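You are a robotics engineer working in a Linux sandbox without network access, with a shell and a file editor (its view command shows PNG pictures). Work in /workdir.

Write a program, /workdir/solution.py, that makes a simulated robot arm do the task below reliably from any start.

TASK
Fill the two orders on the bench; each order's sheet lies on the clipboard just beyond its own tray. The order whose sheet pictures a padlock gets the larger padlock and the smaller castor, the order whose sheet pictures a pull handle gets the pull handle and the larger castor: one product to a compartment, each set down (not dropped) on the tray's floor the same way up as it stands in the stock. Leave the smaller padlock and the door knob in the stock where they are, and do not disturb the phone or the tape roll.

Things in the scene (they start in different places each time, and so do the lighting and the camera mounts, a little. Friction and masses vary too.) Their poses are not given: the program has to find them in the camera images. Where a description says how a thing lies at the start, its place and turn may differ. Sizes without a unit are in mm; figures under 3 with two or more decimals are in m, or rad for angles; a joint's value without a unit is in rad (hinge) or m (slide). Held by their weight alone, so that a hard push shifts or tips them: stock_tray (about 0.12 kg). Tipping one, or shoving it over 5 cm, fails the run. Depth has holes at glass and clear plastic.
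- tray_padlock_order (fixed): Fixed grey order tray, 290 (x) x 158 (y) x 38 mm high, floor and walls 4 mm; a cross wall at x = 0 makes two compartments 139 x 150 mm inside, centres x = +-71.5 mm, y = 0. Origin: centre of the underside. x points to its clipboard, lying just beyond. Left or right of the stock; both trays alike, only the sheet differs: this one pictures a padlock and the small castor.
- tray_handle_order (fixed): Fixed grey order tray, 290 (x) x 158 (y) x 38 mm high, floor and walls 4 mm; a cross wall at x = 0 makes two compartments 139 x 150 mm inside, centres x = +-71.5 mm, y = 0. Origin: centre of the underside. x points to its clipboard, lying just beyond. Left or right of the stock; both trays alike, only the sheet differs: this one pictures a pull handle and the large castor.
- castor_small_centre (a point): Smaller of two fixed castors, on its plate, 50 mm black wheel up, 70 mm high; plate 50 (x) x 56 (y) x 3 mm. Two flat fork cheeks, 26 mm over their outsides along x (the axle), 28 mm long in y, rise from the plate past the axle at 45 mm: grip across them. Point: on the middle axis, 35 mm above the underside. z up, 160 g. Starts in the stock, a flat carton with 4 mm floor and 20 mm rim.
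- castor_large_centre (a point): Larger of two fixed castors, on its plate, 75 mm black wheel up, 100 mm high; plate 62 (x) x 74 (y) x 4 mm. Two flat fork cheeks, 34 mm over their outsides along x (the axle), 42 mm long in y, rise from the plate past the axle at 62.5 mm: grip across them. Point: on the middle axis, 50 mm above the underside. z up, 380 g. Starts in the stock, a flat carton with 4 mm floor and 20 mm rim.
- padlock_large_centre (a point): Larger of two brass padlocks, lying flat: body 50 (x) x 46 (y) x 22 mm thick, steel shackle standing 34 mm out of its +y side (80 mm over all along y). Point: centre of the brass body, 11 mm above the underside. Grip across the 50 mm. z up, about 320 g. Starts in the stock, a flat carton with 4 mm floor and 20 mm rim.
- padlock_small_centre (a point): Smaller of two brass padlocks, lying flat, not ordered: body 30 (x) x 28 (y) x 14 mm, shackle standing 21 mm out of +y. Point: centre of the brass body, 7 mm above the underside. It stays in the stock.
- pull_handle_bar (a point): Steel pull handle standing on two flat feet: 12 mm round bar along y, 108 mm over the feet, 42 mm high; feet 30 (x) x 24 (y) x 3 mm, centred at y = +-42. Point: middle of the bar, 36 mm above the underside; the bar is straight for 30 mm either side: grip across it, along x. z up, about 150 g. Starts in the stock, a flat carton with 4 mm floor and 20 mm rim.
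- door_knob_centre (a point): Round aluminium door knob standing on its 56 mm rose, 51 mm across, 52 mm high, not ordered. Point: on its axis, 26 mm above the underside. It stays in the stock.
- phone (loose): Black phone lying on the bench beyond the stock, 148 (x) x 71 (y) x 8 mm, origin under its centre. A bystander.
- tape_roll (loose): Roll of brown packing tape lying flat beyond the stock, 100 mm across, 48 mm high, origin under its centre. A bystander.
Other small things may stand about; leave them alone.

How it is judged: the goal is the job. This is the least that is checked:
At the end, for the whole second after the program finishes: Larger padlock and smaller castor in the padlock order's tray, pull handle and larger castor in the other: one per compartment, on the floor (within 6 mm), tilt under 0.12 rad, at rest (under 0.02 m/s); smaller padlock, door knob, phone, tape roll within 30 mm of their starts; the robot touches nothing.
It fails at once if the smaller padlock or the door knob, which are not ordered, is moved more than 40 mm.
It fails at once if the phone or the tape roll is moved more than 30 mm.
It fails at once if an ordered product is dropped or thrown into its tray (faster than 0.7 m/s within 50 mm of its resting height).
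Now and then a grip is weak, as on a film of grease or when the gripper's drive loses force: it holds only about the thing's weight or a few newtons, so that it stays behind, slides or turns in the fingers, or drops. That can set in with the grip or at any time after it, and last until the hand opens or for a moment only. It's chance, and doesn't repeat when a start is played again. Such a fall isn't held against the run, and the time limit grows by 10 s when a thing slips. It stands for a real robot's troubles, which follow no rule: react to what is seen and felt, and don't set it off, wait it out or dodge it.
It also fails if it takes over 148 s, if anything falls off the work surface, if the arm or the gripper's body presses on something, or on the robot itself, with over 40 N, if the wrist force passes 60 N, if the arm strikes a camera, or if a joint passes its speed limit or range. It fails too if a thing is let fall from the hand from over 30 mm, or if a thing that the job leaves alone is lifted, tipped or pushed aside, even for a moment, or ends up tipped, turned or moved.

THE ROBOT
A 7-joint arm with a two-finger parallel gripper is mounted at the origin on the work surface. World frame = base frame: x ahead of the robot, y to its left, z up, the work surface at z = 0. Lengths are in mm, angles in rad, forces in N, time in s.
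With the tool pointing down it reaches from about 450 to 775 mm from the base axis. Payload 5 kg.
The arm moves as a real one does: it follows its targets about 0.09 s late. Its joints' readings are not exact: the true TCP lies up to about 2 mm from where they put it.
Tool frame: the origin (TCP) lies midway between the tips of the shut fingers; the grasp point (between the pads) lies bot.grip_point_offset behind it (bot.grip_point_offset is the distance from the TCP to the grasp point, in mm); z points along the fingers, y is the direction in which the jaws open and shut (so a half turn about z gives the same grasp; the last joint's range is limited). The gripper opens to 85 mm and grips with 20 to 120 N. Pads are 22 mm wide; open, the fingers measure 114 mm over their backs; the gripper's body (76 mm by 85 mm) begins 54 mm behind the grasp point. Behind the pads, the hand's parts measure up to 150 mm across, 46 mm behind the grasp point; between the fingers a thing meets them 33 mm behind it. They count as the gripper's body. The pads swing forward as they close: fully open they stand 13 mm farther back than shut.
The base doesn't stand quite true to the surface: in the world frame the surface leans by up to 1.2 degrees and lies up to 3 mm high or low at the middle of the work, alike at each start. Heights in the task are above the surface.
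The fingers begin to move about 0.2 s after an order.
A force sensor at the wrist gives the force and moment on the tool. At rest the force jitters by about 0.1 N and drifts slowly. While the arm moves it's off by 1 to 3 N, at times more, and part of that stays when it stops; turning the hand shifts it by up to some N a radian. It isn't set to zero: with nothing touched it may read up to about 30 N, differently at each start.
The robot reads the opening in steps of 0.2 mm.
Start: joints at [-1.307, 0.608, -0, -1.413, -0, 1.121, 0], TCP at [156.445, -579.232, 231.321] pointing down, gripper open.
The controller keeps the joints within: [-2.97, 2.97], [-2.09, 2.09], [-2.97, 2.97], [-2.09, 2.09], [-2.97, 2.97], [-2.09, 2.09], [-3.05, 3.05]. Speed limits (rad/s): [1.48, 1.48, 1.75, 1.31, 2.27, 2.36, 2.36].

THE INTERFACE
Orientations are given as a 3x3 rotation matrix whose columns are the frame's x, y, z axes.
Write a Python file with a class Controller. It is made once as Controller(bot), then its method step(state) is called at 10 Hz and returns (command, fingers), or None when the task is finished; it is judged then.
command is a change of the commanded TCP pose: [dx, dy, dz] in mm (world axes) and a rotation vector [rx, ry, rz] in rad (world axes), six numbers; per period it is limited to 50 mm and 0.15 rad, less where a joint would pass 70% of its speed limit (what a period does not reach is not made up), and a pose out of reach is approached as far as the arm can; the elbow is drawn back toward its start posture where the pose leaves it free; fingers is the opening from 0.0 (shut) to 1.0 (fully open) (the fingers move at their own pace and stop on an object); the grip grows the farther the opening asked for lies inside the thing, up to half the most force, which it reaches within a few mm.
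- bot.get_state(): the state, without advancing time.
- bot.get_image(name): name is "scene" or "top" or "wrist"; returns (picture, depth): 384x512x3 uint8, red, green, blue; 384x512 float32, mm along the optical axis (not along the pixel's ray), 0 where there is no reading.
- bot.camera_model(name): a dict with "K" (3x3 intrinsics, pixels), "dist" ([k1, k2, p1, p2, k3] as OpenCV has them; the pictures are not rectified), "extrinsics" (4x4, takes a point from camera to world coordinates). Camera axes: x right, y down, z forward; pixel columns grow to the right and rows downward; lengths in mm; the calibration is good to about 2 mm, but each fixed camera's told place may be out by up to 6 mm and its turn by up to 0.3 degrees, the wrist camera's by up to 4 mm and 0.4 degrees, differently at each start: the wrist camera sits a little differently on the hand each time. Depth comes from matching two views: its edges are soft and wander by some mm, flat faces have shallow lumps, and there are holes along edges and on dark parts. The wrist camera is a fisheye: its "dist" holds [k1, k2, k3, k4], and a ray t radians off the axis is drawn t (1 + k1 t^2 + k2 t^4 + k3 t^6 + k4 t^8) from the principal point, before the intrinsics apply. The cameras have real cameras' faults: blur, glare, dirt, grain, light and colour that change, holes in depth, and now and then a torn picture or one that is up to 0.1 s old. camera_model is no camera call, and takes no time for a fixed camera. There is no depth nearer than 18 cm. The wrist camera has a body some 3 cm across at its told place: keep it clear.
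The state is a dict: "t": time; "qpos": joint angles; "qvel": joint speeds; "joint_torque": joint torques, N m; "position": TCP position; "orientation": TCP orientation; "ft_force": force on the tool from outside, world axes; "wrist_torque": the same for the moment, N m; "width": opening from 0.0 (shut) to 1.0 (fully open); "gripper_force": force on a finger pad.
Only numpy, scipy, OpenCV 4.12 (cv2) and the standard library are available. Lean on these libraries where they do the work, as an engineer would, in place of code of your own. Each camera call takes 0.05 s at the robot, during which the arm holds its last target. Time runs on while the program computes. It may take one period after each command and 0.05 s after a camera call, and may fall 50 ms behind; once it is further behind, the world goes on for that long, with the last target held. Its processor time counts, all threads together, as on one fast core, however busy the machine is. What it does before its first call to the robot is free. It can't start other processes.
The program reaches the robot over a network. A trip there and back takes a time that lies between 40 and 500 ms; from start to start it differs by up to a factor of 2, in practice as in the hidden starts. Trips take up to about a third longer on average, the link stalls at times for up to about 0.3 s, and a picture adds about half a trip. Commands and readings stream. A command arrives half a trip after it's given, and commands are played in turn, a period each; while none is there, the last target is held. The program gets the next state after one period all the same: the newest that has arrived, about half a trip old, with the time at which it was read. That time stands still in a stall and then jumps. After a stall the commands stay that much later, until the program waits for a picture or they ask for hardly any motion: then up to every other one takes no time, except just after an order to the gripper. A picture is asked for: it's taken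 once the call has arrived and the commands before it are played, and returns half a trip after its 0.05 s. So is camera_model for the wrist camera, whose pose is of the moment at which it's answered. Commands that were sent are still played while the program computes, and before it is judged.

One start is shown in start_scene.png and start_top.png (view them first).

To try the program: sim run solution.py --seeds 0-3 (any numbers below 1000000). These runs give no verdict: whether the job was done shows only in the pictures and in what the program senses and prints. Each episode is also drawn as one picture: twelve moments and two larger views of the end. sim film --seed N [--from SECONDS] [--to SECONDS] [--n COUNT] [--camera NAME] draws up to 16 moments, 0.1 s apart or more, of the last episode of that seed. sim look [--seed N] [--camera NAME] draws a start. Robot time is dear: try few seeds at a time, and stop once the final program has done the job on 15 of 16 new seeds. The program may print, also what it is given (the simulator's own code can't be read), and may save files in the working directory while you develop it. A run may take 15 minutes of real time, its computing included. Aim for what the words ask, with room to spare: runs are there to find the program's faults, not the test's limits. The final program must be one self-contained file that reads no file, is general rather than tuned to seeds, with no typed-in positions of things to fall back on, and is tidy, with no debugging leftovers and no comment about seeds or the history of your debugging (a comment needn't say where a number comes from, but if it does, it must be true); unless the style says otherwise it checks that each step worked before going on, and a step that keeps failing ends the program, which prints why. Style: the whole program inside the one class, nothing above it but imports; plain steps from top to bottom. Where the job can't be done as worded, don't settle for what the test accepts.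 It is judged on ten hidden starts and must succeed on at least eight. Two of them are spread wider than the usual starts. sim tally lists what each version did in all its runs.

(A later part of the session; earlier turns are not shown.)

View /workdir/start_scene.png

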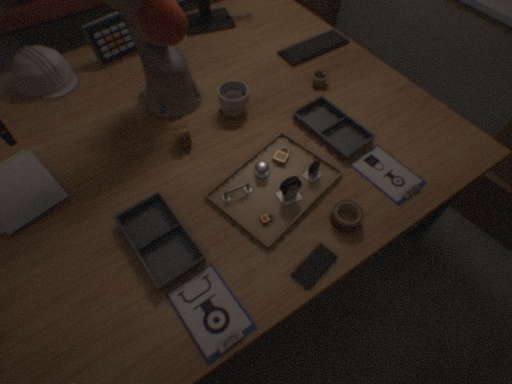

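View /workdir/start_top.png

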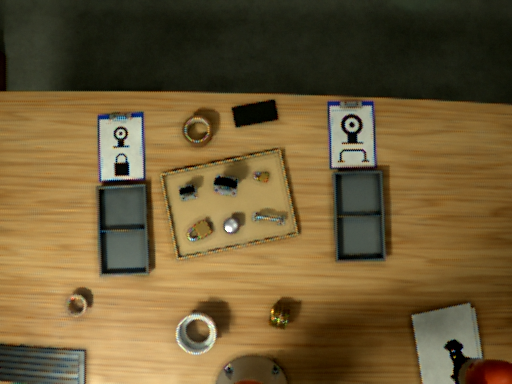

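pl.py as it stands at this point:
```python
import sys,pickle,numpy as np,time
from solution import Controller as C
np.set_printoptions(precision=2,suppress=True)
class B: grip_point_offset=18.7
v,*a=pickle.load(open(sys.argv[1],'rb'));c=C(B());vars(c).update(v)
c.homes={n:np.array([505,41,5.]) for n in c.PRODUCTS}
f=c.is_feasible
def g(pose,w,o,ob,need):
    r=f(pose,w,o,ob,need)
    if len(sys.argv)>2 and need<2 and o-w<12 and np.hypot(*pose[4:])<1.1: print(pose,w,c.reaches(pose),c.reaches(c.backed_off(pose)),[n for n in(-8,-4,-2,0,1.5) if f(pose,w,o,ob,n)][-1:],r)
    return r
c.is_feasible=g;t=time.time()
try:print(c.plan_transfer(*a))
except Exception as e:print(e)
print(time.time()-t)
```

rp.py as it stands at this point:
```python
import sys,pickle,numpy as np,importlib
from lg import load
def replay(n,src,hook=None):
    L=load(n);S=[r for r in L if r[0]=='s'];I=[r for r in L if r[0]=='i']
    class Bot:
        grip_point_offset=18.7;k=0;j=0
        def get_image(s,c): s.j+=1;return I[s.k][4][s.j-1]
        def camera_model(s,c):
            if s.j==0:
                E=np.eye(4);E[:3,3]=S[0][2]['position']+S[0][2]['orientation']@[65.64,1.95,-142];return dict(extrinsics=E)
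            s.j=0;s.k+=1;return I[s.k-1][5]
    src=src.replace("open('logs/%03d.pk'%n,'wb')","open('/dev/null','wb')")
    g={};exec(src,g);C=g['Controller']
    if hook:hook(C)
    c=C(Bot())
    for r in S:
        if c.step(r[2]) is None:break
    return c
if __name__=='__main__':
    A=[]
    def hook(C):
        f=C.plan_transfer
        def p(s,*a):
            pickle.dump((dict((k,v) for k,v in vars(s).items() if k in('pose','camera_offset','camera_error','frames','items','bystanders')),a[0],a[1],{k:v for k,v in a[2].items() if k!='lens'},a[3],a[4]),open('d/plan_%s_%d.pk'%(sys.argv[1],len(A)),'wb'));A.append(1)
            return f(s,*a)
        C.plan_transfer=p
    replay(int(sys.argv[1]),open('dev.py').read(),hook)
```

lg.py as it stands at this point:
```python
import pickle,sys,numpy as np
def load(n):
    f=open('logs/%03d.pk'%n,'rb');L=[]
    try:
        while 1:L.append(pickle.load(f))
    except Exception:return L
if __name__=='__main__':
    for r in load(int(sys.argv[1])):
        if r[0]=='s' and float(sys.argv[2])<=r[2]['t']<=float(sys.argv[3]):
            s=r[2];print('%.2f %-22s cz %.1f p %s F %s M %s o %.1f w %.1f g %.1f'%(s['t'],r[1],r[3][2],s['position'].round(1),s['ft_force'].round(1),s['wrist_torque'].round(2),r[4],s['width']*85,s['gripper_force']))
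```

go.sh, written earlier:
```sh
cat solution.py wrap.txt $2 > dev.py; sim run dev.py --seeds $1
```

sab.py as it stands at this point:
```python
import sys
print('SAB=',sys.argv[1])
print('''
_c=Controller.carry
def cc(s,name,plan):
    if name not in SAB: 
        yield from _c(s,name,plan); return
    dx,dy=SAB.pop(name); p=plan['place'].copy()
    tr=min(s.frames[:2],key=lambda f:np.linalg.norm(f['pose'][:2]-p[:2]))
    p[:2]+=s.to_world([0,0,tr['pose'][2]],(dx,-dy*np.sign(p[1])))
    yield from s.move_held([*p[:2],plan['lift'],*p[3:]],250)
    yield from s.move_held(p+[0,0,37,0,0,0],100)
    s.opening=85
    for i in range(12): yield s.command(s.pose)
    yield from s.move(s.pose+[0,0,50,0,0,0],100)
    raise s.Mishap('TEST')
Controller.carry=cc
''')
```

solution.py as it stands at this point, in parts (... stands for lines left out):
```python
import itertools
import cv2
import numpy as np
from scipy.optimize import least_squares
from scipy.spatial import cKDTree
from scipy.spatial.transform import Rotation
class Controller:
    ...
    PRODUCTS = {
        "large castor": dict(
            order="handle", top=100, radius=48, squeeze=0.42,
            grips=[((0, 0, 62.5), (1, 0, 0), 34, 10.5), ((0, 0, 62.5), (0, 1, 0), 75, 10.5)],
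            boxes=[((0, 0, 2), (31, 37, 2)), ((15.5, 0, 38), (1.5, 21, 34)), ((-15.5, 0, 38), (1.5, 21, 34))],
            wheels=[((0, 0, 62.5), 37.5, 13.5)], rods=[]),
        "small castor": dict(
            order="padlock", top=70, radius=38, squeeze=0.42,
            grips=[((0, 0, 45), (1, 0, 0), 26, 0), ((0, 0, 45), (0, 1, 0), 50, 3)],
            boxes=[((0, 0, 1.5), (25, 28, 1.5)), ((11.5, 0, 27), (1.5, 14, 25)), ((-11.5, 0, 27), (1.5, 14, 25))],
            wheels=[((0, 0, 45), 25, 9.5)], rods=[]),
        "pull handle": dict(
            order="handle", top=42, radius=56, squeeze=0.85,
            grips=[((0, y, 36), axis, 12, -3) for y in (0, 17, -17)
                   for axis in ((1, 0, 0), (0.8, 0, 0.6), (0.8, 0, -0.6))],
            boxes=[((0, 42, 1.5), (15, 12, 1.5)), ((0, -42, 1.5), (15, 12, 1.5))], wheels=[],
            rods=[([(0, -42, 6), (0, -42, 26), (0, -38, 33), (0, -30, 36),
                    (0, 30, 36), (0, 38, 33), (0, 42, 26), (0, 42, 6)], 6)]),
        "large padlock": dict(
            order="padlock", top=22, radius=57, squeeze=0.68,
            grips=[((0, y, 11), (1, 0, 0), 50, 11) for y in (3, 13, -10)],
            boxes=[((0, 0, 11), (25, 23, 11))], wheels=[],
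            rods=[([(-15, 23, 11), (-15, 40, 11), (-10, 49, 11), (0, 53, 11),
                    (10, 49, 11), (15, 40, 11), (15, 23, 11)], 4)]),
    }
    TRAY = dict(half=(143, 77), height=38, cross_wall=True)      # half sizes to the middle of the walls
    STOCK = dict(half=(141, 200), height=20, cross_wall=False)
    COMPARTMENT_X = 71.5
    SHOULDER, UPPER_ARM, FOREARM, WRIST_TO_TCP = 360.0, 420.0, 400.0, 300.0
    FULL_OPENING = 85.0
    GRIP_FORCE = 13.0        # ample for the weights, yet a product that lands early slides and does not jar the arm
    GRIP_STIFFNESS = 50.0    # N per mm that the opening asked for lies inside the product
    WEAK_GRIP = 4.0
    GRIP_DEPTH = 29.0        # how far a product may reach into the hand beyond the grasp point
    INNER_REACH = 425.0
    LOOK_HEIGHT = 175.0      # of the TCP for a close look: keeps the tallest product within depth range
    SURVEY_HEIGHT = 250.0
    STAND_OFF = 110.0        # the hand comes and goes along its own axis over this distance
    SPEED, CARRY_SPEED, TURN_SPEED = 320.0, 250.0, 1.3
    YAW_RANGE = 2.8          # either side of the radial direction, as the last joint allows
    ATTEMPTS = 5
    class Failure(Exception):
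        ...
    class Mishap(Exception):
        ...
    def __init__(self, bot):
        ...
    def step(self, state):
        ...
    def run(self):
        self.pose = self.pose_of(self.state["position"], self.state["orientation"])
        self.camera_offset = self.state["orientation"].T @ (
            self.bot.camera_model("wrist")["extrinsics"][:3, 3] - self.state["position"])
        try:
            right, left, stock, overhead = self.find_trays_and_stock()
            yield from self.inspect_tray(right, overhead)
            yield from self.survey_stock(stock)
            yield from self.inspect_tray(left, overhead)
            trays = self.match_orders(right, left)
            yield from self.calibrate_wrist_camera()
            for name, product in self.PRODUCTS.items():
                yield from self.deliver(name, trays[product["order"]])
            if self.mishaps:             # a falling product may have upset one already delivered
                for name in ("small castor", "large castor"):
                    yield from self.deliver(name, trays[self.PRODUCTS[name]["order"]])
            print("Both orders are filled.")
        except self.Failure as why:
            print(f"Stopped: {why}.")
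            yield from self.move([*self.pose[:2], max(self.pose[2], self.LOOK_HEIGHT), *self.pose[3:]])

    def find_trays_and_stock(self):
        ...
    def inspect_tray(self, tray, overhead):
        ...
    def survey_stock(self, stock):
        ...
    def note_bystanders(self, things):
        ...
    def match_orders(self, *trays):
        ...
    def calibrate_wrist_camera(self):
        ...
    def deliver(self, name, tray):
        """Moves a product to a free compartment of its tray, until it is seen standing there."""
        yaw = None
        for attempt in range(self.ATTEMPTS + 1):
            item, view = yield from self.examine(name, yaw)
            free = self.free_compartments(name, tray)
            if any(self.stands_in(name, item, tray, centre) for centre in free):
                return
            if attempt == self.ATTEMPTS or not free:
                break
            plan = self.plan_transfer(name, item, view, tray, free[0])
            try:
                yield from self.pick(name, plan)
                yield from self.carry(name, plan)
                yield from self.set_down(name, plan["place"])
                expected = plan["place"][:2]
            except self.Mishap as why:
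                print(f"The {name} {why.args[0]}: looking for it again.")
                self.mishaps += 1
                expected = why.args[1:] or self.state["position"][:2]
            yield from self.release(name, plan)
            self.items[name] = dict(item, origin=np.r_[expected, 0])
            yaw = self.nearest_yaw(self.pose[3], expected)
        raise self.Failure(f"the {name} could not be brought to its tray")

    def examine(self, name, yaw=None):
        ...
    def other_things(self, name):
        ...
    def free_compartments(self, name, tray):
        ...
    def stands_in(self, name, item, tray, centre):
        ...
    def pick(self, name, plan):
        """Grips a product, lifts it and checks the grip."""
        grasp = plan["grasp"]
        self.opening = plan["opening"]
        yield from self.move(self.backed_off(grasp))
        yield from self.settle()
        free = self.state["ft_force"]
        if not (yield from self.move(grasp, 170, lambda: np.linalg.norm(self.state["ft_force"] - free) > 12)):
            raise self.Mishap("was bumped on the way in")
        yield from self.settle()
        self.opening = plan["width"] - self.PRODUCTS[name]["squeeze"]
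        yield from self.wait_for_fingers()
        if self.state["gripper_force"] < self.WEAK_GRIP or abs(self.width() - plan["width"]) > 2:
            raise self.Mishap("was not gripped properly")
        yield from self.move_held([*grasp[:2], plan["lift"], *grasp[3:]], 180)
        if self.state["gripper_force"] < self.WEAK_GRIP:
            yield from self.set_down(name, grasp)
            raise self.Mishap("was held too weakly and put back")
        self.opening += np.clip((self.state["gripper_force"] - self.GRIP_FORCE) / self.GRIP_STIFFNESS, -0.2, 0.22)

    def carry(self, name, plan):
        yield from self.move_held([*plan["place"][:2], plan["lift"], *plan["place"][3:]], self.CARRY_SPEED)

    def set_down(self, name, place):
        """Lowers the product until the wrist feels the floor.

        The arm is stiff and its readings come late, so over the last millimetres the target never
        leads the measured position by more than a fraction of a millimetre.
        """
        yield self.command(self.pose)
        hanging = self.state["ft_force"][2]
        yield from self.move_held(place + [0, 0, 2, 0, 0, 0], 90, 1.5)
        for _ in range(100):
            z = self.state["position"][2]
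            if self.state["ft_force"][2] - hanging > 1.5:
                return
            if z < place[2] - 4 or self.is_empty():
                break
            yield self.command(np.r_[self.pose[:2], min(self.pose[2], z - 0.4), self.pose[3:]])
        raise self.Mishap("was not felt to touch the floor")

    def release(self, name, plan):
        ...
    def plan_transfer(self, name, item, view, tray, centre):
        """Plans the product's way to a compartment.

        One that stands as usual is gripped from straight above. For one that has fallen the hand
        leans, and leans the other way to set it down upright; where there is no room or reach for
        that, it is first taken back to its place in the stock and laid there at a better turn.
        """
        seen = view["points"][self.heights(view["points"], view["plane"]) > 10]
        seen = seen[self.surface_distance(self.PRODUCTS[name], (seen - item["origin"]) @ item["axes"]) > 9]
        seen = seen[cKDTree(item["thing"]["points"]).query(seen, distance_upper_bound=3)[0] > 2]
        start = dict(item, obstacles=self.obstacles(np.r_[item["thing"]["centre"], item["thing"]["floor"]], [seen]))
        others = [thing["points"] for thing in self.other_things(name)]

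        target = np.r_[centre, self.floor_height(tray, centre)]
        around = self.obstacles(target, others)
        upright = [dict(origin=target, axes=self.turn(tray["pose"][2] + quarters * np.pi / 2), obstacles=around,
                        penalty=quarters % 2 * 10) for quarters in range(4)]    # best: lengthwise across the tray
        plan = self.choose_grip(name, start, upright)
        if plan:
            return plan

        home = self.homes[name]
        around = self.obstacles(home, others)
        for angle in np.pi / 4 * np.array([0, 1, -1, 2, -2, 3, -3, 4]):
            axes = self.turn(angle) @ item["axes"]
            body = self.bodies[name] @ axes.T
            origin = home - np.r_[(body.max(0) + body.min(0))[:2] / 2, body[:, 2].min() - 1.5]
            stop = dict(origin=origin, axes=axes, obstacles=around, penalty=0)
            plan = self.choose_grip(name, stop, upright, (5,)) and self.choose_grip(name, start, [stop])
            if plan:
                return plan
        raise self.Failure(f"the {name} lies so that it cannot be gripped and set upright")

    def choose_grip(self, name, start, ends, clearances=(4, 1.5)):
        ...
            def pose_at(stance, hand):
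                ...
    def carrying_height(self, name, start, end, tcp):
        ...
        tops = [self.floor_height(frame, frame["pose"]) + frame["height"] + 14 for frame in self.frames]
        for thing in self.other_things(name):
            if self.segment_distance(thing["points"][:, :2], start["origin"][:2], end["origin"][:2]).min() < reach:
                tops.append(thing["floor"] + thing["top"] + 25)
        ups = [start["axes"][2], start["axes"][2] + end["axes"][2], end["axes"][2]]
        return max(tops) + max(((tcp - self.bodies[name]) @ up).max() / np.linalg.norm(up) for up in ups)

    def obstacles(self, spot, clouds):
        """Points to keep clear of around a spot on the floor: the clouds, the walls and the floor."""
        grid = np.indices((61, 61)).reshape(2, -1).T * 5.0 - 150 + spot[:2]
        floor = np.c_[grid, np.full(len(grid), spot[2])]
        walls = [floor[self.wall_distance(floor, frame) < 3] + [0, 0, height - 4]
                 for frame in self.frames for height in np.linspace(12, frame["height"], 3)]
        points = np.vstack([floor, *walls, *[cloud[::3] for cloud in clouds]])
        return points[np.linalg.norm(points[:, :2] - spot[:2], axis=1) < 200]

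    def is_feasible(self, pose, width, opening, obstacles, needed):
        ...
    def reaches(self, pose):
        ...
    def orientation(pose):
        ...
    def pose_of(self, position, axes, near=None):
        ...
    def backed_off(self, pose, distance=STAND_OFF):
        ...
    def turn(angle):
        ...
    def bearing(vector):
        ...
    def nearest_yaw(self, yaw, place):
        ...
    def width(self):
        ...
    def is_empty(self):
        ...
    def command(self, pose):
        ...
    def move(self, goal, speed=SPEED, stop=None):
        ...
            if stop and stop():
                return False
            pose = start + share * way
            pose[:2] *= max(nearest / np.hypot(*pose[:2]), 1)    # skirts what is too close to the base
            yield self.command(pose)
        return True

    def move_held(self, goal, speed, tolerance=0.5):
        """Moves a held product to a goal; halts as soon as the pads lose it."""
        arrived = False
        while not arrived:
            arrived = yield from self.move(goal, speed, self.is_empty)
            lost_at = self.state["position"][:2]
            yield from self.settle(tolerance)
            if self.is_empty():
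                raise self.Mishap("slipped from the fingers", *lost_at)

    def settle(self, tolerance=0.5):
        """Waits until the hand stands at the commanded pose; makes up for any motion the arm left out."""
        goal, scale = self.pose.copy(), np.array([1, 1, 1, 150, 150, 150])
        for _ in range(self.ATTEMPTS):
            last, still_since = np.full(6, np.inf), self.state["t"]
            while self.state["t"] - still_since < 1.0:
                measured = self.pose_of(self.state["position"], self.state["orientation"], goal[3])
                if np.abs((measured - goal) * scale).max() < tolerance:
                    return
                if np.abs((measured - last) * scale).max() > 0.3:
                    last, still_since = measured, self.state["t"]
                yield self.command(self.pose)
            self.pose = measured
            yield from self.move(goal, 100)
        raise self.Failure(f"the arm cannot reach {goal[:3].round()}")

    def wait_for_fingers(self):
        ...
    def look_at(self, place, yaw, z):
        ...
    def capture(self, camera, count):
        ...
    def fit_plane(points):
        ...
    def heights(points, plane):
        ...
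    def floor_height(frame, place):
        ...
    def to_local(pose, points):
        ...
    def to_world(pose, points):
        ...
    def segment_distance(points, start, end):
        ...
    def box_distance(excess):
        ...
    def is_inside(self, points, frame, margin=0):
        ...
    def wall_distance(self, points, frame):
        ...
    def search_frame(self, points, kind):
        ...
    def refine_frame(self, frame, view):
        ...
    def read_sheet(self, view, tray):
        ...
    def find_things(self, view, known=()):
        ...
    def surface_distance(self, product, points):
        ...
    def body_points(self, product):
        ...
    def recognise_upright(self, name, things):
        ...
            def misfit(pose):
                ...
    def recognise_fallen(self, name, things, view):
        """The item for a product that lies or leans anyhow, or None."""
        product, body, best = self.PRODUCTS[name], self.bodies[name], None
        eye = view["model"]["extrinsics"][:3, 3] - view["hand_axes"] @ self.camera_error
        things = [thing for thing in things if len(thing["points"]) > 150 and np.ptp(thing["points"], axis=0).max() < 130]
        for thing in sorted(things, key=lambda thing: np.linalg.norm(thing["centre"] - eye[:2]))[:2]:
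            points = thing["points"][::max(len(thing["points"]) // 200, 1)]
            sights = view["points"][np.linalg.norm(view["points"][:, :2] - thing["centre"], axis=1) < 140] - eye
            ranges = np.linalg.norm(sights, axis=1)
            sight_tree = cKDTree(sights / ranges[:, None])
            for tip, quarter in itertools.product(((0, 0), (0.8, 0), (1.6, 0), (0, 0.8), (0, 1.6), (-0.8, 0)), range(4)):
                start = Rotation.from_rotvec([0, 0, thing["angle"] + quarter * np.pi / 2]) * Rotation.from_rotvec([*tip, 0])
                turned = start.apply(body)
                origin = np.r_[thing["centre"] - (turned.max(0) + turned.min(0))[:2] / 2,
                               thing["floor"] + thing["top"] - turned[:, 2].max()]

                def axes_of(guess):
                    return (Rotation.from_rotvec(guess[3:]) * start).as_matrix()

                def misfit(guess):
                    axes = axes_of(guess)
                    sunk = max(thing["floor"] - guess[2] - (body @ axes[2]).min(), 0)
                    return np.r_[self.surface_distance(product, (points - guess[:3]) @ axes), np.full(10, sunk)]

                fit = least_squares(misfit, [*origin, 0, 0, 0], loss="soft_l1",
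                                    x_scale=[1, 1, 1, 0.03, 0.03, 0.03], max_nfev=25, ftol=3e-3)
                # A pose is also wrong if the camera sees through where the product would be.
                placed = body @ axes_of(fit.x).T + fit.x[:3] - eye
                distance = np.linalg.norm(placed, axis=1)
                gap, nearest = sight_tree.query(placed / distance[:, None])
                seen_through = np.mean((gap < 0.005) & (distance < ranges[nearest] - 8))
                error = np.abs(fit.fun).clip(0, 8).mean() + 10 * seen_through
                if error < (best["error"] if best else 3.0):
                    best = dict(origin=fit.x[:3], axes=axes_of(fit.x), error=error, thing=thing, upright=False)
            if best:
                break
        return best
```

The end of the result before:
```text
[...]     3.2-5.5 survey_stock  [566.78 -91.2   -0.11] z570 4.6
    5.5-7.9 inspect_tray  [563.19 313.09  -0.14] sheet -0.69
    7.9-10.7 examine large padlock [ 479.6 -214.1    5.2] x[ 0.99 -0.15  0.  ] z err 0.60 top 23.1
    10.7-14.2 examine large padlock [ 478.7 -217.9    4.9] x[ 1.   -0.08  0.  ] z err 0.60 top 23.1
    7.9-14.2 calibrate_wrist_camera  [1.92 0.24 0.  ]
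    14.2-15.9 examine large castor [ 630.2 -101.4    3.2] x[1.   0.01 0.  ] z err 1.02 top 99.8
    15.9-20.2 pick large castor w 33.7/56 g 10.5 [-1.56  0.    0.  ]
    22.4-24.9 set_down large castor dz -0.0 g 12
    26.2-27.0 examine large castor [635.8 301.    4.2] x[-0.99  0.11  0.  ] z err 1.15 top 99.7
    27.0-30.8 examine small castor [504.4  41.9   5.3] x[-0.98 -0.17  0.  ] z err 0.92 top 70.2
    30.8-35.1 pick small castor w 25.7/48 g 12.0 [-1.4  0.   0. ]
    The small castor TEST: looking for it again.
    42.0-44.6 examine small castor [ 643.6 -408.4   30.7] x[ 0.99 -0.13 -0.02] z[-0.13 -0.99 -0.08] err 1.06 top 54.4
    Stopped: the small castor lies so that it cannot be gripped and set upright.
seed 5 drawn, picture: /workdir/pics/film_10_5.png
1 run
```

```bash
cd /workdir; python3 pl.py d/plan_5_3.pk v | head -70; python3 rp.py 6 >/dev/null; ls d
```

```text
[ 629.8  -423.2    14.96    1.57    0.87   -0.01] 26 False False [] False
[ 629.8  -423.2    14.96   -1.58    0.87   -0.01] 26 False False [] False
[ 629.79 -425.89   12.37    1.56    0.67   -0.01] 26 False False [] False
[ 629.79 -425.89   12.37   -1.58    0.67   -0.01] 26 False False [] False
[ 629.76 -430.75    9.61    1.56    0.37   -0.01] 26 False False [] False
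[ 629.76 -430.75    9.61   -1.58    0.37   -0.01] 26 False False [] False
[ 629.8  -423.2    14.96    1.57    0.87   -0.01] 26 False False [] False
[ 629.8  -423.2    14.96   -1.58    0.87   -0.01] 26 False False [] False
[ 629.79 -425.89   12.37    1.56    0.67   -0.01] 26 False False [] False
[ 629.79 -425.89   12.37   -1.58    0.67   -0.01] 26 False False [] False
[ 629.76 -430.75    9.61    1.56    0.37   -0.01] 26 False False [] False
[ 629.76 -430.75    9.61   -1.58    0.37   -0.01] 26 False False [] False
[ 629.8  -423.2    14.96    1.57    0.87   -0.01] 26 False False [] False
[ 629.8  -423.2    14.96   -1.58    0.87   -0.01] 26 False False [] False
[ 629.79 -425.89   12.37    1.56    0.67   -0.01] 26 False False [] False
[ 629.79 -425.89   12.37   -1.58    0.67   -0.01] 26 False False [] False
[ 629.76 -430.75    9.61    1.56    0.37   -0.01] 26 False False [] False
[ 629.76 -430.75    9.61   -1.58    0.37   -0.01] 26 False False [] False
[ 629.8  -423.2    14.96    1.57    0.87   -0.01] 26 False False [] False
[ 629.8  -423.2    14.96   -1.58    0.87   -0.01] 26 False False [] False
[ 629.79 -425.89   12.37    1.56    0.67   -0.01] 26 False False [] False
[ 629.79 -425.89   12.37   -1.58    0.67   -0.01] 26 False False [] False
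[ 629.76 -430.75    9.61    1.56    0.37   -0.01] 26 False False [] False
[ 629.76 -430.75    9.61   -1.58    0.37   -0.01] 26 False False [] False
the small castor lies so that it cannot be gripped and set upright
0.13306689262390137
p0.pk
p1.pk
plan_5_0.pk
plan_5_1.pk
plan_5_2.pk
plan_5_3.pk
plan_6_0.pk
plan_6_1.pk
plan_6_2.pk
q.pk
```

```bash
cd /workdir; sed -i 's/(1, 0, 0), 26, 0), ((0, 0, 45), (0, 1, 0), 50, 3)/(1, 0, 0), 26, 6), ((0, 0, 45), (0, 1, 0), 50, 7)/; s/upright, (5,))/upright, (4,))/' solution.py
python3 pl.py d/plan_5_3.pk;python3 pl.py d/plan_6_2.pk
cat > yw.py <<'E'
import numpy as np,time,sys
from lg import load
from solution import Controller as C
import solution,scipy.optimize as so
class Bot:
    grip_point_offset=18.7
    def get_image(s,n): s.i+=1;return s.r[4][s.i-1]
    def camera_model(s,n): return s.r[5]
for tol in (1e-3,1e-5):
  solution.least_squares=lambda *a,**k:so.least_squares(*a,**dict(k,ftol=tol,max_nfev=20 if tol>1e-4 else 40))
  print(tol)
  for n in (5,6):
    R={k:[] for k in C.PRODUCTS};t=0
    for r in load(n):
      if r[0]=='i' and r[1]=='wrist' and r[3]<16:
        b=Bot();b.i=0;b.r=r;c=C(b);v=c.capture('wrist',2);P=v['points'];v['points']=P[np.linalg.norm(P[:,:2]-r[5]['extrinsics'][:2,3],axis=1)<300];v['plane']=c.fit_plane(v['points']);v['hand_axes']=0
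        T=c.find_things(v)
        for k in R:
            t0=time.time();i=c.recognise_upright(k,T);t+=time.time()-t0
            if i:R[k].append('%.3f(%.2f)'%(np.arctan(i['axes'][1,0]/i['axes'][0,0]),i['error']))
    for k in R:print(k,*R[k])
    print(t)
E
python3 yw.py
```

```text
{'grasp': array([ 629.71, -436.6 ,   14.4 ,    1.56,    0.07,   -0.  ]), 'place': array([504.75,  31.68,  18.21,   1.56,   0.07,  -0.  ]), 'width': 26, 'opening': 48, 'lift': np.float64(84.61505189139227)}
0.06092476844787598
{'grasp': array([ 637.53, -452.09,   14.27,   -1.7 ,    0.06,    0.01]), 'place': array([499.2 ,  30.75,  18.48,  -1.7 ,   0.06,   0.01]), 'width': 26, 'opening': 48, 'lift': np.float64(84.81246656150492)}
0.058669090270996094
0.001
large castor 0.041(1.04)
small castor 0.172(1.01)
pull handle -0.146(0.97) -0.150(0.70) -0.156(0.69)
large padlock -0.111(1.48) -0.127(0.71) -0.099(0.58) -0.092(0.60)
0.5606682300567627
large castor 0.040(1.09) 0.014(1.02)
small castor 0.133(0.92)
pull handle -0.146(1.14) -0.146(0.69) -0.154(0.65) -0.158(0.75)
large padlock -0.110(1.57) -0.134(0.68) -0.153(0.60) -0.084(0.60) -0.097(0.65)
0.7050204277038574
1e-05
large castor 0.041(1.04)
small castor 0.172(1.01)
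pull handle -0.146(0.97) -0.150(0.70) -0.156(0.69)
large padlock -0.111(1.48) -0.126(0.71) -0.099(0.58) -0.092(0.60)
0.7711892127990723
large castor 0.040(1.09) 0.014(1.02)
small castor 0.133(0.92)
pull handle -0.146(1.14) -0.146(0.69) -0.154(0.65) -0.158(0.75)
large padlock -0.113(1.57) -0.132(0.68) -0.153(0.60) -0.084(0.60) -0.097(0.65)
0.9393563270568848
```

```bash
cd /workdir; bash go.sh 5 x3.txt
```

```text
seed 5: ran (117.23 s, 4.94 s of it while the program computed)
  peaks (forces smoothed over 0.04 s; joint_speed as a share of its limit): {'wrist_N': 8.14, 'joint_speed': 0.7}
  printed:
    log 7
    0.0-3.4 inspect_tray  [ 566.32 -422.05   -0.07] sheet 1.00
    3.4-5.7 survey_stock  [566.89 -90.66  -0.11] z570 4.7
    5.7-8.1 inspect_tray  [563.21 313.13  -0.14] sheet -0.69
    8.1-10.8 examine large padlock [ 481.7 -214.2    5.2] x[ 1.   -0.07  0.  ] z err 0.64 top 23.2
    10.8-14.2 examine large padlock [ 479.3 -217.9    4.9] x[ 0.99 -0.12  0.  ] z err 0.60 top 23.2
    8.1-14.2 calibrate_wrist_camera  [2.   0.95 0.  ]
    14.2-16.0 examine large castor [ 631.2 -101.3    3.2] x[1.   0.06 0.  ] z err 1.03 top 99.7
    16.0-20.2 pick large castor w 33.7/56 g 12.2 [-1.51  0.    0.  ]
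    22.4-24.9 set_down large castor dz 0.0 g 13
    26.2-27.0 examine large castor [632.6 301.1   4.2] x[ 0.99 -0.1  -0.  ] z err 1.17 top 99.7
    27.0-30.8 examine small castor [505.1  41.9   5.3] x[1.   0.09 0.  ] z err 0.91 top 70.0
    30.8-35.0 pick small castor w 26.2/48 g 27.3 [-1.48  0.    0.  ]
    The small castor TEST: looking for it again.
    41.8-44.2 examine small castor [ 649.7 -390.6   30.4] x[ 1.   -0.05 -0.  ] z[-0.05 -1.   -0.08] err 1.02 top 54.7
    44.2-48.9 pick small castor w 25.7/48 g 10.1 [-1.62  0.05 -0.  ]
    53.1-58.6 set_down small castor dz -2.0 g 12
    60.1-61.0 examine small castor [508.8  75.7  33.6] x[-1.    0.04  0.02] z[-0.05 -1.   -0.09] err 0.90 top 55.1
    61.0-66.6 pick small castor w 25.7/48 g 9.0 [-1.62  0.66 -0.01]
    69.7-71.1 set_down small castor dz 2.3 g 12
    72.5-74.6 examine small castor [ 640.5 -421.9    2.6] x[-1.    0.02  0.  ] z err 0.95 top 69.7
    74.6-78.7 examine pull handle [501.8 -86.3   5. ] x[-0.99  0.15  0.  ] z err 0.59 top 42.3
    78.7-82.7 pick pull handle w 11.3/34 g 12.1 [-1.72  0.    0.  ]
    The pull handle TEST: looking for it again.
    88.9-89.8 examine pull handle [482.1 256.8   9. ] x[-0.99  0.15  0.  ] z[0.01 0.06 1.  ] err 0.99 top 46.6
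    89.8-94.9 pick pull handle w 11.3/34 g 12.1 [-1.73 -0.06  0.01]
    95.8-98.9 set_down pull handle dz -0.3 g 13
    100.3-101.1 examine pull handle [491.3 321.3   5.9] x[-0.99  0.15  0.  ] z err 0.65 top 42.5
    101.1-104.1 examine large padlock [ 479.3 -215.2    5. ] x[ 0.99 -0.14  0.  ] z err 0.63 top 23.1
    104.1-108.1 pick large padlock w 49.7/72 g 16.0 [-1.71  0.    0.  ]
    The large padlock TEST: looking for it again.
    113.0-113.8 examine large padlock [ 504.5 -381.9   27.1] x[-0.98  0.2   0.01] z[ 0.2   0.98 -0.01] err 0.90 top 78.6
    Stopped: the large padlock lies so that it cannot be gripped and set upright.
seed 5 drawn, picture: /workdir/pics/film_11_5.png
1 run
```

```bash
cd /workdir; python3 rp.py 7 > /dev/null; python3 - <<'E'
s=open('solution.py').read()
def rep(a,b):
    global s
    assert s.count(a)==1,a
    s=s.replace(a,b)
rep("grips=[((0, y, 11), (1, 0, 0), 50, 11) for y in (3, 13, -10)],","grips=[((0, y, 11), (1, 0, 0), 50, back) for back in (11, 17) for y in (3, 13, -10)],")
rep('''*grasp[3:]], 180)
''','''*grasp[3:]], 180)
        yield from self.check_held()
''')
rep('''self.CARRY_SPEED)
''','''self.CARRY_SPEED)
        yield from self.check_held()
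''')
a=s.index("        yield from self.move_held(place +");b=s.index('        raise self.Mishap("was not felt')
s=s[:a]+'''        yield from self.move_held(place + [0, 0, 2, 0, 0, 0], 90)
        for _ in range(120):
            z = self.state["position"][2]
            if z < place[2] + 4 and self.state["ft_force"][2] - hanging > 1.5:
                return
            if z < place[2] - 4 or self.is_empty():
                break
            yield self.command(np.r_[self.pose[:2], min(self.pose[2], z - 0.4), self.pose[3:]])
'''+s[b:]
a=s.index("    def move_held");b=s.index('        """Waits until the hand stands')
s=s[:a]+'''    def move_held(self, goal, speed):
        """Moves a held product towards a goal; halts as soon as the pads lose it."""
        while not (yield from self.move(goal, speed, self.is_empty)):
            yield from self.check_held()

    def check_held(self):
        x, y, _ = self.state["position"]
        yield from self.settle()
        if self.is_empty():
            raise self.Mishap("slipped from the fingers", x, y)

    def settle(self):
'''+s[b:]
rep("< tolerance:","< 0.5:")
rep('''+ 10 * seen_through
''','''+ 10 * seen_through
                # Of poses that look alike (the padlock's two faces), the least turn since last seen wins.
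                error += 0.15 * Rotation.from_matrix(axes_of(fit.x) @ self.items[name]["axes"].T).magnitude()
''')
rep("if self.mishaps:             # a falling product may have upset one already delivered","if self.mishaps and self.state[\"t\"] < 135:      # a falling product may have upset a castor")
rep("def set_down(self, name, place)","def set_down(self, place)");rep("self.set_down(name, grasp)","self.set_down(grasp)");rep('self.set_down(name, plan["place"])','self.set_down(plan["place"])')
rep("def carry(self, name, plan)","def carry(self, plan)");rep("self.carry(name, plan)","self.carry(plan)")
open('solution.py','w').write(s)
w=open('wrap.txt').read()
w=w.replace("if n in('pick','carry')","if n in('pick',)").replace("-a[1][2]","-a[0][2]")
open('wrap.txt','w').write(w)
w=open('sab.py').read()
w=w.replace("def cc(s,name,plan):","def cc(s,plan):\n    name=[k for k,p in s.PRODUCTS.items() if plan['width'] in [g[2] for g in p['grips']] and s.items[k]['thing'] is not None and np.linalg.norm(s.items[k]['thing']['centre']-plan['grasp'][:2])<45][0]").replace("_c(s,name,plan)","_c(s,plan)").replace("p+[0,0,37,0,0,0],100)","p+[0,0,37,0,0,0],100); yield from s.settle()")
open('sab.py','w').write(w)
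E
sed -i 's/\[505,41,5.\]/[480,-215,5.]/' pl.py; ls d; python3 pl.py d/plan_7_6.pk
```

```text
p0.pk
p1.pk
plan_5_0.pk
plan_5_1.pk
plan_5_2.pk
plan_5_3.pk
plan_6_0.pk
plan_6_1.pk
plan_6_2.pk
plan_7_0.pk
plan_7_1.pk
plan_7_2.pk
plan_7_3.pk
plan_7_4.pk
plan_7_5.pk
plan_7_6.pk
plan_7_7.pk
q.pk
{'grasp': array([ 479.74, -212.27,    8.28,   -1.71,    0.  ,    0.  ]), 'place': array([ 496.33, -411.96,    7.56,   -1.64,    0.  ,    0.  ]), 'width': 50, 'opening': 72, 'lift': np.float64(58.60176120768155)}
0.0145416259765625
```

```bash
cd /workdir; python3 pl.py d/plan_7_7.pk v | sort | uniq | head -50;  python3 pl.py d/plan_7_7.pk
```

```text
0.049009084701538086
{'grasp': array([ 506.54, -372.35,   39.05,   -1.77,   -0.96,    0.2 ]), 'place': array([ 484.1 , -414.08,   13.85,   -3.21,   -0.04,   -0.6 ]), 'width': 50, 'opening': 72, 'lift': np.float64(89.64129967726491)}
{'grasp': array([ 506.54, -372.35,   39.05,   -1.77,   -0.96,    0.2 ]), 'place': array([ 484.1 , -414.08,   13.85,   -3.21,   -0.04,   -0.6 ]), 'width': 50, 'opening': 72, 'lift': np.float64(89.64129967726491)}
0.04627823829650879
```

```bash
cd /workdir; python3 - <<'E'
s=open('solution.py').read()
a=s.index('        ups = [');b=s.index('    def obstacles')
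s=s[:a]+'''        offsets = tcp - self.bodies[name]
        if start["axes"][2] @ end["axes"][2] < 0.99:             # turned over on the way: any part may hang lowest
            return max(tops) + np.linalg.norm(offsets, axis=1).max()
        return max(tops) + (offsets @ end["axes"][2]).max()

'''+s[b:]
open('solution.py','w').write(s)
E
python3 sab.py "{'large castor':(0,50),'large padlock':(0,70)}" > x3.txt; bash go.sh 6 x3.txt
```

```text
seed 6: ran (115.76 s, 3.89 s of it while the program computed)
  peaks (forces smoothed over 0.04 s; joint_speed as a share of its limit): {'wrist_N': 11.76, 'joint_speed': 0.7}
  printed:
    log 8
    0.0-3.3 inspect_tray  [ 469.83 -342.8    -0.05] sheet -0.71
    3.3-5.7 survey_stock  [539.79  45.53   0.1 ] z570 8.3
    5.7-7.8 inspect_tray  [472.13 397.45  -0.04] sheet 0.96
    7.8-9.9 examine large padlock [609.   38.9   8.3] x[1.   0.06 0.  ] z err 0.60 top 23.2
    9.9-13.6 examine large padlock [607.3  41.4   8. ] x[1.   0.02 0.  ] z err 0.57 top 23.0
    7.8-13.6 calibrate_wrist_camera  [-1.3  0.8  0. ]
    13.6-15.3 examine large castor [627.6 -69.    7.4] x[0.96 0.3  0.  ] z err 0.94 top 99.8
    15.3-19.7 pick large castor w 33.7/56 g 8.8 [-1.27  0.    0.  ]
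    The large castor TEST: looking for it again.
    25.1-27.6 examine large castor [ 538.3 -310.7   44.5] x[ 1.    0.08 -0.  ] z[ 0.08 -1.    0.  ] err 0.93 top 74.5
    27.6-33.7 pick large castor w 33.7/56 g 7.2 [-1.49  0.27  0.02]
    35.5-37.4 set_down  dz 0.7 g 11
    38.8-39.8 examine large castor [627.9 -20.7  44. ] x[ 1.    0.07 -0.02] z[ 0.07 -1.    0.01] err 0.84 top 74.7
    39.8-46.0 pick large castor w 33.7/56 g 7.0 [-1.51  0.96  0.09]
    49.2-52.2 set_down  dz -0.5 g 11
    53.6-55.2 examine large castor [ 539.3 -397.7   26.7] x[ 1.   -0.02 -0.06] z[0.06 0.53 0.85] err 1.21 top 109.7
    55.2-60.6 pick large castor w 34.0/56 g 21.3 [-1.57 -0.55  0.06]
    62.1-63.9 set_down  dz 1.3 g 21
    65.2-66.1 examine large castor [ 543.  -345.7    8. ] x[-0.99  0.17  0.  ] z err 0.98 top 99.8
    66.1-69.0 examine small castor [461.2 160.3  10.2] x[-0.98  0.2   0.  ] z err 0.80 top 69.9
    69.0-73.0 pick small castor w 25.7/48 g 9.0 [-1.77  0.    0.  ]
    74.6-77.1 set_down  dz 0.3 g 11
    78.5-79.4 examine small castor [543.3 396.    9.4] x[ 1.   -0.02  0.  ] z err 0.81 top 70.0
    79.4-81.2 examine pull handle [603.9 169.4   8.3] x[ 1.   -0.04 -0.  ] z err 0.74 top 42.5
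    81.2-85.3 pick pull handle w 11.3/34 g 11.6 [-1.62  0.    0.  ]
    88.0-90.8 set_down  dz 0.1 g 13
    92.2-93.1 examine pull handle [ 400.  -340.4    9.8] x[ 1.   -0.05  0.  ] z err 0.72 top 42.2
    93.1-95.7 examine large padlock [609.4  40.9   8.1] x[1.   0.06 0.  ] z err 0.56 top 23.0
    95.7-99.9 pick large padlock w 49.5/72 g 11.0 [-1.51  0.    0.  ]
    The large padlock TEST: looking for it again.
    105.6-107.7 examine large padlock [398.1 364.   11.1] x[ 1.   -0.06  0.  ] z err 0.60 top 23.2
    107.7-110.6 examine small castor [543.3 395.8   9.3] x[ 1.   -0.04  0.  ] z err 0.91 top 70.0
    110.6-114.0 examine large castor [ 543.4 -345.9    8. ] x[-0.99  0.16  0.  ] z err 1.00 top 99.7
    Both orders are filled.
seed 6 drawn, picture: /workdir/pics/film_12_6.png
1 run
```

```bash
cd /workdir; sim film --seed 6 --from 44 --to 53.5 --n 12 --camera wrist; python3 lg.py 8 44 53 | sed -n '1~3p'| cut -c1-6,28-200
```

```bash
cd /workdir; ls -t pics | head -2; cp pics/$(ls -t pics | head -1) m.png
```

View /workdir/m.png

```text
picture: /workdir/pics/part_2_6.png
44.07   cz 39.7 p [631.8 -76.4  39.7] F [-3.4 10.2  3.2] M [-0.81  0.01 -0.17] o 33.6 w 55.9 g 0.0
44.37   cz 39.7 p [631.8 -76.4  39.6] F [-3.6 10.2  3.3] M [-0.82  0.   -0.18] o 33.6 w 55.9 g 0.0
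44.66   cz 39.7 p [631.9 -76.4  39.7] F [-3.6 10.   3.8] M [-0.74 -0.01 -0.15] o 33.6 w 33.7 g 9.3
44.97   cz 63.8 p [631.8 -76.4  39.8] F [-3.2 10.4  0.4] M [-1.24 -0.11 -0.23] o 33.6 w 33.7 g 9.2
45.27   cz 112.1 p [631.7 -76.4  60.4] F [-3.4  9.6 -2.4] M [-1.7  -0.07 -0.16] o 33.6 w 33.7 g 7.2
45.57   cz 136.3 p [631.9 -76.5 107.9] F [-3.8 10.7 -0.5] M [-1.55 -0.05 -0.17] o 33.6 w 33.7 g 7.0
45.87   cz 136.3 p [631.9 -76.5 135.3] F [-3.8 10.3 -0.2] M [-1.56 -0.06 -0.17] o 33.6 w 33.7 g 7.0
46.17   cz 136.3 p [631.8 -76.5 135.9] F [-3.5 10.7 -2. ] M [-1.63 -0.08 -0.19] o 33.5 w 33.7 g 7.0
46.47   cz 136.3 p [627.  -90.9 135.8] F [-3.2 10.6 -1.4] M [-1.47 -0.07 -0.19] o 33.5 w 33.7 g 10.2
46.77   cz 136.3 p [ 616.5 -123.4  135.9] F [-3.8 10.1 -1.9] M [-1.16 -0.04 -0.18] o 33.5 w 33.7 g 10.2
47.07   cz 136.3 p [ 605.6 -156.5  135.9] F [-3.5 10.9 -1.8] M [-0.78 -0.02 -0.19] o 33.5 w 33.7 g 10.2
47.37   cz 136.3 p [ 594.8 -189.6  135.9] F [-3.4 10.4 -2.6] M [-0.36  0.   -0.21] o 33.5 w 33.7 g 10.2
47.67   cz 136.3 p [ 583.9 -222.7  135.9] F [-3.5 10.4 -3.3] M [ 0.06  0.02 -0.21] o 33.5 w 33.7 g 10.2
47.93   cz 136.3 p [ 574.3 -252.2  135.9] F [-3.5 10.4 -4. ] M [ 0.44  0.04 -0.22] o 33.5 w 33.7 g 10.2
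48.27   cz 136.3 p [ 565.  -280.4  136. ] F [-3.1 10.9 -3.2] M [ 0.97  0.   -0.23] o 33.5 w 33.7 g 10.3
48.57   cz 136.3 p [ 555.3 -310.2  135.9] F [-3.3 10.1 -4. ] M [ 1.15  0.06 -0.25] o 33.5 w 33.7 g 10.3
48.87   cz 136.3 p [ 544.9 -341.9  135.8] F [-4.  9. -5.] M [ 1.44  0.1  -0.28] o 33.5 w 33.7 g 10.3
49.17   cz 136.3 p [ 541.7 -352.2  136.1] F [-3.5  9.3 -4.3] M [ 1.6   0.07 -0.27] o 33.5 w 33.7 g 10.3
49.47   cz 123.1 p [ 541.7 -352.3  136.1] F [-3.4  9.4 -4.7] M [ 1.6   0.08 -0.27] o 33.5 w 33.7 g 10.3
49.77   cz 96.6 p [ 541.7 -352.4  131.5] F [-4.1  9.1 -3.2] M [ 1.54  0.09 -0.26] o 33.5 w 33.7 g 10.3
50.07   cz 71.7 p [ 541.7 -352.3  108.1] F [-3.3  9.5 -4.5] M [ 1.6   0.09 -0.27] o 33.5 w 33.7 g 10.3
50.37   cz 65.8 p [ 541.6 -352.3   81.7] F [-3.3  9.1 -5.1] M [ 1.62  0.07 -0.27] o 33.5 w 33.7 g 10.3
50.67   cz 65.7 p [ 541.6 -352.3   66.1] F [-3.7  9.2 -5.1] M [ 1.62  0.08 -0.26] o 33.5 w 33.7 g 10.3
50.96   cz 65.1 p [ 541.6 -352.3   65.5] F [-3.6  9.3 -4.1] M [ 1.59  0.08 -0.26] o 33.5 w 33.7 g 10.3
51.27   cz 64.6 p [ 541.6 -352.3   65. ] F [-3.4  9.1 -4.1] M [ 1.59  0.07 -0.27] o 33.5 w 33.7 g 10.3
51.57   cz 64.0 p [ 541.6 -352.3   64.4] F [-3.5  9.3 -4.4] M [ 1.6   0.08 -0.27] o 33.5 w 33.7 g 10.3
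51.87   cz 63.4 p [ 541.6 -352.3   63.8] F [-3.5  9.4 -4.3] M [ 1.6   0.08 -0.27] o 33.5 w 33.7 g 10.3
52.17   cz 63.1 p [ 541.6 -352.4   63.3] F [-3.6  9.9 -1.7] M [ 1.38  0.19 -0.3 ] o 56.0 w 33.7 g 10.7
52.47   cz 63.1 p [ 541.7 -352.4   63.1] F [-3.8 10.8  2.9] M [ 0.95  0.38 -0.36] o 56.0 w 33.7 g 11.2
52.76   cz 63.1 p [ 541.8 -352.5   63.1] F [-3.6  9.3  0.3] M [ 0.97  0.1  -0.25] o 56.0 w 55.9 g 0.0
```

```text
part_2_6.png
film_12_6.png
```

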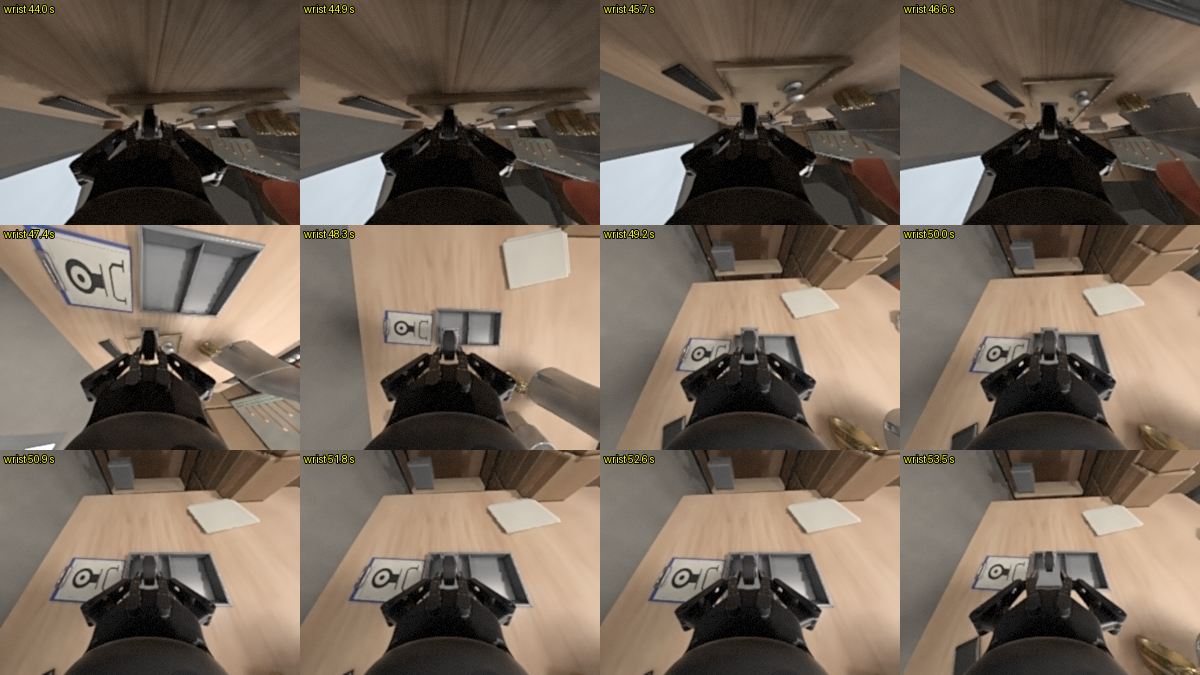

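```bash
cd /workdir; python3 - <<'E'
s=open('solution.py').read()
def rep(a,b):
    global s
    assert s.count(a)==1,a
    s=s.replace(a,b)
rep('''    GRIP_STIFFNESS''','''    FIRM_GRIP_FORCE = 22.0   # for a product that lies on its side and would swing in the fingers
    GRIP_STIFFNESS''')
rep('''        self.opening = plan["width"] - self.PRODUCTS[name]["squeeze"]
''','''        force = self.GRIP_FORCE if self.items[name]["axes"][2, 2] > 0.9 else self.FIRM_GRIP_FORCE
        squeeze = self.PRODUCTS[name]["squeeze"] + 1.5 * (force - self.GRIP_FORCE) / self.GRIP_STIFFNESS
        self.opening = plan["width"] - squeeze
''')
rep('''(self.state["gripper_force"] - self.GRIP_FORCE) /''','''(self.state["gripper_force"] - force) /''')
open('solution.py','w').write(s)
E
cat > flt.sh <<'E'
grep -vE "examine|inspect|survey|calibrate|drawn" | awk '/ pick /{printf "[g%s ",$(NF-4)==""?"":gensub(/.* g ([0-9.]+).*/,"\\1",1);next} /set_down/{printf "dz%s g%s] ",$4,$6;next} {print}'
E
bash go.sh 10-15 > out1.txt; grep -vE "examine|inspect|calibrate|drawn|printed" out1.txt
```

```text
seed 10: ran (74.12 s, 1.92 s of it while the program computed)
  peaks (forces smoothed over 0.04 s; joint_speed as a share of its limit): {'wrist_N': 12.37, 'joint_speed': 0.7}
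    log 10
    3.6-6.2 survey_stock  [527.46  74.     0.16] z570 2.4
    17.2-21.5 pick large castor w 34.2/56 g 32.6 [-1.48  0.    0.  ]
    23.9-26.5 set_down  dz 0.4 g 33
    30.9-35.4 pick small castor w 25.7/48 g 10.6 [-1.52  0.    0.  ]
    37.7-40.4 set_down  dz 0.6 g 12
    46.3-50.7 pick pull handle w 11.3/34 g 12.3 [-1.14  0.    0.  ]
    53.4-56.3 set_down  dz 0.3 g 13
    60.7-64.9 pick large padlock w 49.7/72 g 16.0 [-1.15  0.    0.  ]
    67.6-70.1 set_down  dz 0.0 g 16
    Both orders are filled.
seed 11: ran (71.19 s, 1.82 s of it while the program computed)
  peaks (forces smoothed over 0.04 s; joint_speed as a share of its limit): {'wrist_N': 10.64, 'joint_speed': 0.69}
    log 9
    2.9-5.4 survey_stock  [520.14 -83.41  -0.06] z570 2.9
    16.2-20.2 pick large castor w 33.7/56 g 10.4 [-1.75  0.    0.  ]
    22.8-24.9 set_down  dz 0.8 g 13
    28.7-32.5 pick small castor w 26.0/48 g 19.9 [-1.42  0.    0.  ]
    35.4-38.1 set_down  dz -0.5 g 20
    43.1-47.7 pick pull handle w 11.3/34 g 12.2 [-2.01  0.    0.  ]
    49.6-53.2 set_down  dz -0.3 g 13
    58.2-62.1 pick large padlock w 49.5/72 g 12.8 [-1.97  0.    0.  ]
    64.3-67.1 set_down  dz 0.0 g 13
    Both orders are filled.
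seed 12: ran (72.18 s, 1.8 s of it while the program computed)
  peaks (forces smoothed over 0.04 s; joint_speed as a share of its limit): {'wrist_N': 17.05, 'joint_speed': 0.66}
    log 12
    3.4-5.8 survey_stock  [608.67  23.63   0.04] z570 7.4
    15.6-19.6 pick large castor w 33.7/56 g 10.4 [-1.9  0.   0. ]
    22.4-24.5 set_down  dz 0.2 g 12
    28.9-33.2 pick small castor w 26.0/48 g 21.7 [-1.54  0.    0.  ]
    35.3-38.3 set_down  dz 0.2 g 22
    42.9-47.3 pick pull handle w 11.3/34 g 11.7 [-1.6  0.   0. ]
    50.1-54.0 set_down  dz -0.6 g 12
    58.3-62.4 pick large padlock w 49.5/72 g 11.1 [-1.31  0.    0.  ]
    65.1-67.6 set_down  dz 0.7 g 13
    Both orders are filled.
seed 13: ran (71.92 s, 1.87 s of it while the program computed)
  peaks (forces smoothed over 0.04 s; joint_speed as a share of its limit): {'wrist_N': 16.97, 'joint_speed': 0.6}
    log 11
    3.7-6.0 survey_stock  [600.72  29.62  -0.08] z570 9.0
    16.5-20.7 pick large castor w 34.0/56 g 17.4 [-1.41  0.    0.  ]
    23.5-26.3 set_down  dz 0.2 g 18
    30.7-34.9 pick small castor w 25.7/48 g 8.5 [-1.27  0.    0.  ]
    37.2-40.0 set_down  dz 0.6 g 11
    44.2-48.5 pick pull handle w 11.3/34 g 11.5 [-1.52  0.    0.  ]
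    51.4-54.2 set_down  dz -0.0 g 12
    59.0-63.1 pick large padlock w 49.5/72 g 10.8 [-1.45  0.    0.  ]
    65.1-67.7 set_down  dz 0.1 g 13
    Both orders are filled.
seed 14: ran (72.26 s, 1.68 s of it while the program computed)
  peaks (forces smoothed over 0.04 s; joint_speed as a share of its limit): {'wrist_N': 11.76, 'joint_speed': 0.62}
    log 13
    3.7-6.0 survey_stock  [613.4   53.32  -0.05] z570 5.1
    17.5-21.6 pick large castor w 33.7/56 g 11.8 [1.63 0.   0.  ]
    23.5-25.7 set_down  dz 0.5 g 13
    29.9-34.1 pick small castor w 26.0/48 g 18.9 [1.2 0.  0. ]
    36.8-39.8 set_down  dz 0.4 g 19
    44.1-48.6 pick pull handle w 11.3/34 g 11.9 [1.27 0.   0.  ]
    51.6-54.4 set_down  dz 0.4 g 13
    59.7-63.8 pick large padlock w 49.5/72 g 14.4 [1.93 0.   0.  ]
    65.6-67.9 set_down  dz 0.8 g 15
    Both orders are filled.
seed 15: ran (73.42 s, 1.83 s of it while the program computed)
  peaks (forces smoothed over 0.04 s; joint_speed as a share of its limit): {'wrist_N': 9.42, 'joint_speed': 0.7}
    log 14
    3.2-5.2 survey_stock  [500.66 -65.72  -0.23] z570 6.8
    18.1-22.0 pick large castor w 34.2/56 g 25.6 [1.62 0.   0.  ]
    24.5-26.5 set_down  dz 0.6 g 26
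    33.0-37.0 pick small castor w 25.7/48 g 9.2 [1.13 0.   0.  ]
    39.1-41.6 set_down  dz 0.3 g 12
    46.0-49.9 pick pull handle w 11.3/34 g 11.7 [1.31 0.   0.  ]
    52.0-54.1 set_down  dz 0.4 g 12
    58.3-62.4 pick large padlock w 49.5/72 g 11.3 [1. 0. 0.]
    66.5-69.3 set_down  dz 0.3 g 13
    Both orders are filled.
6 run
```

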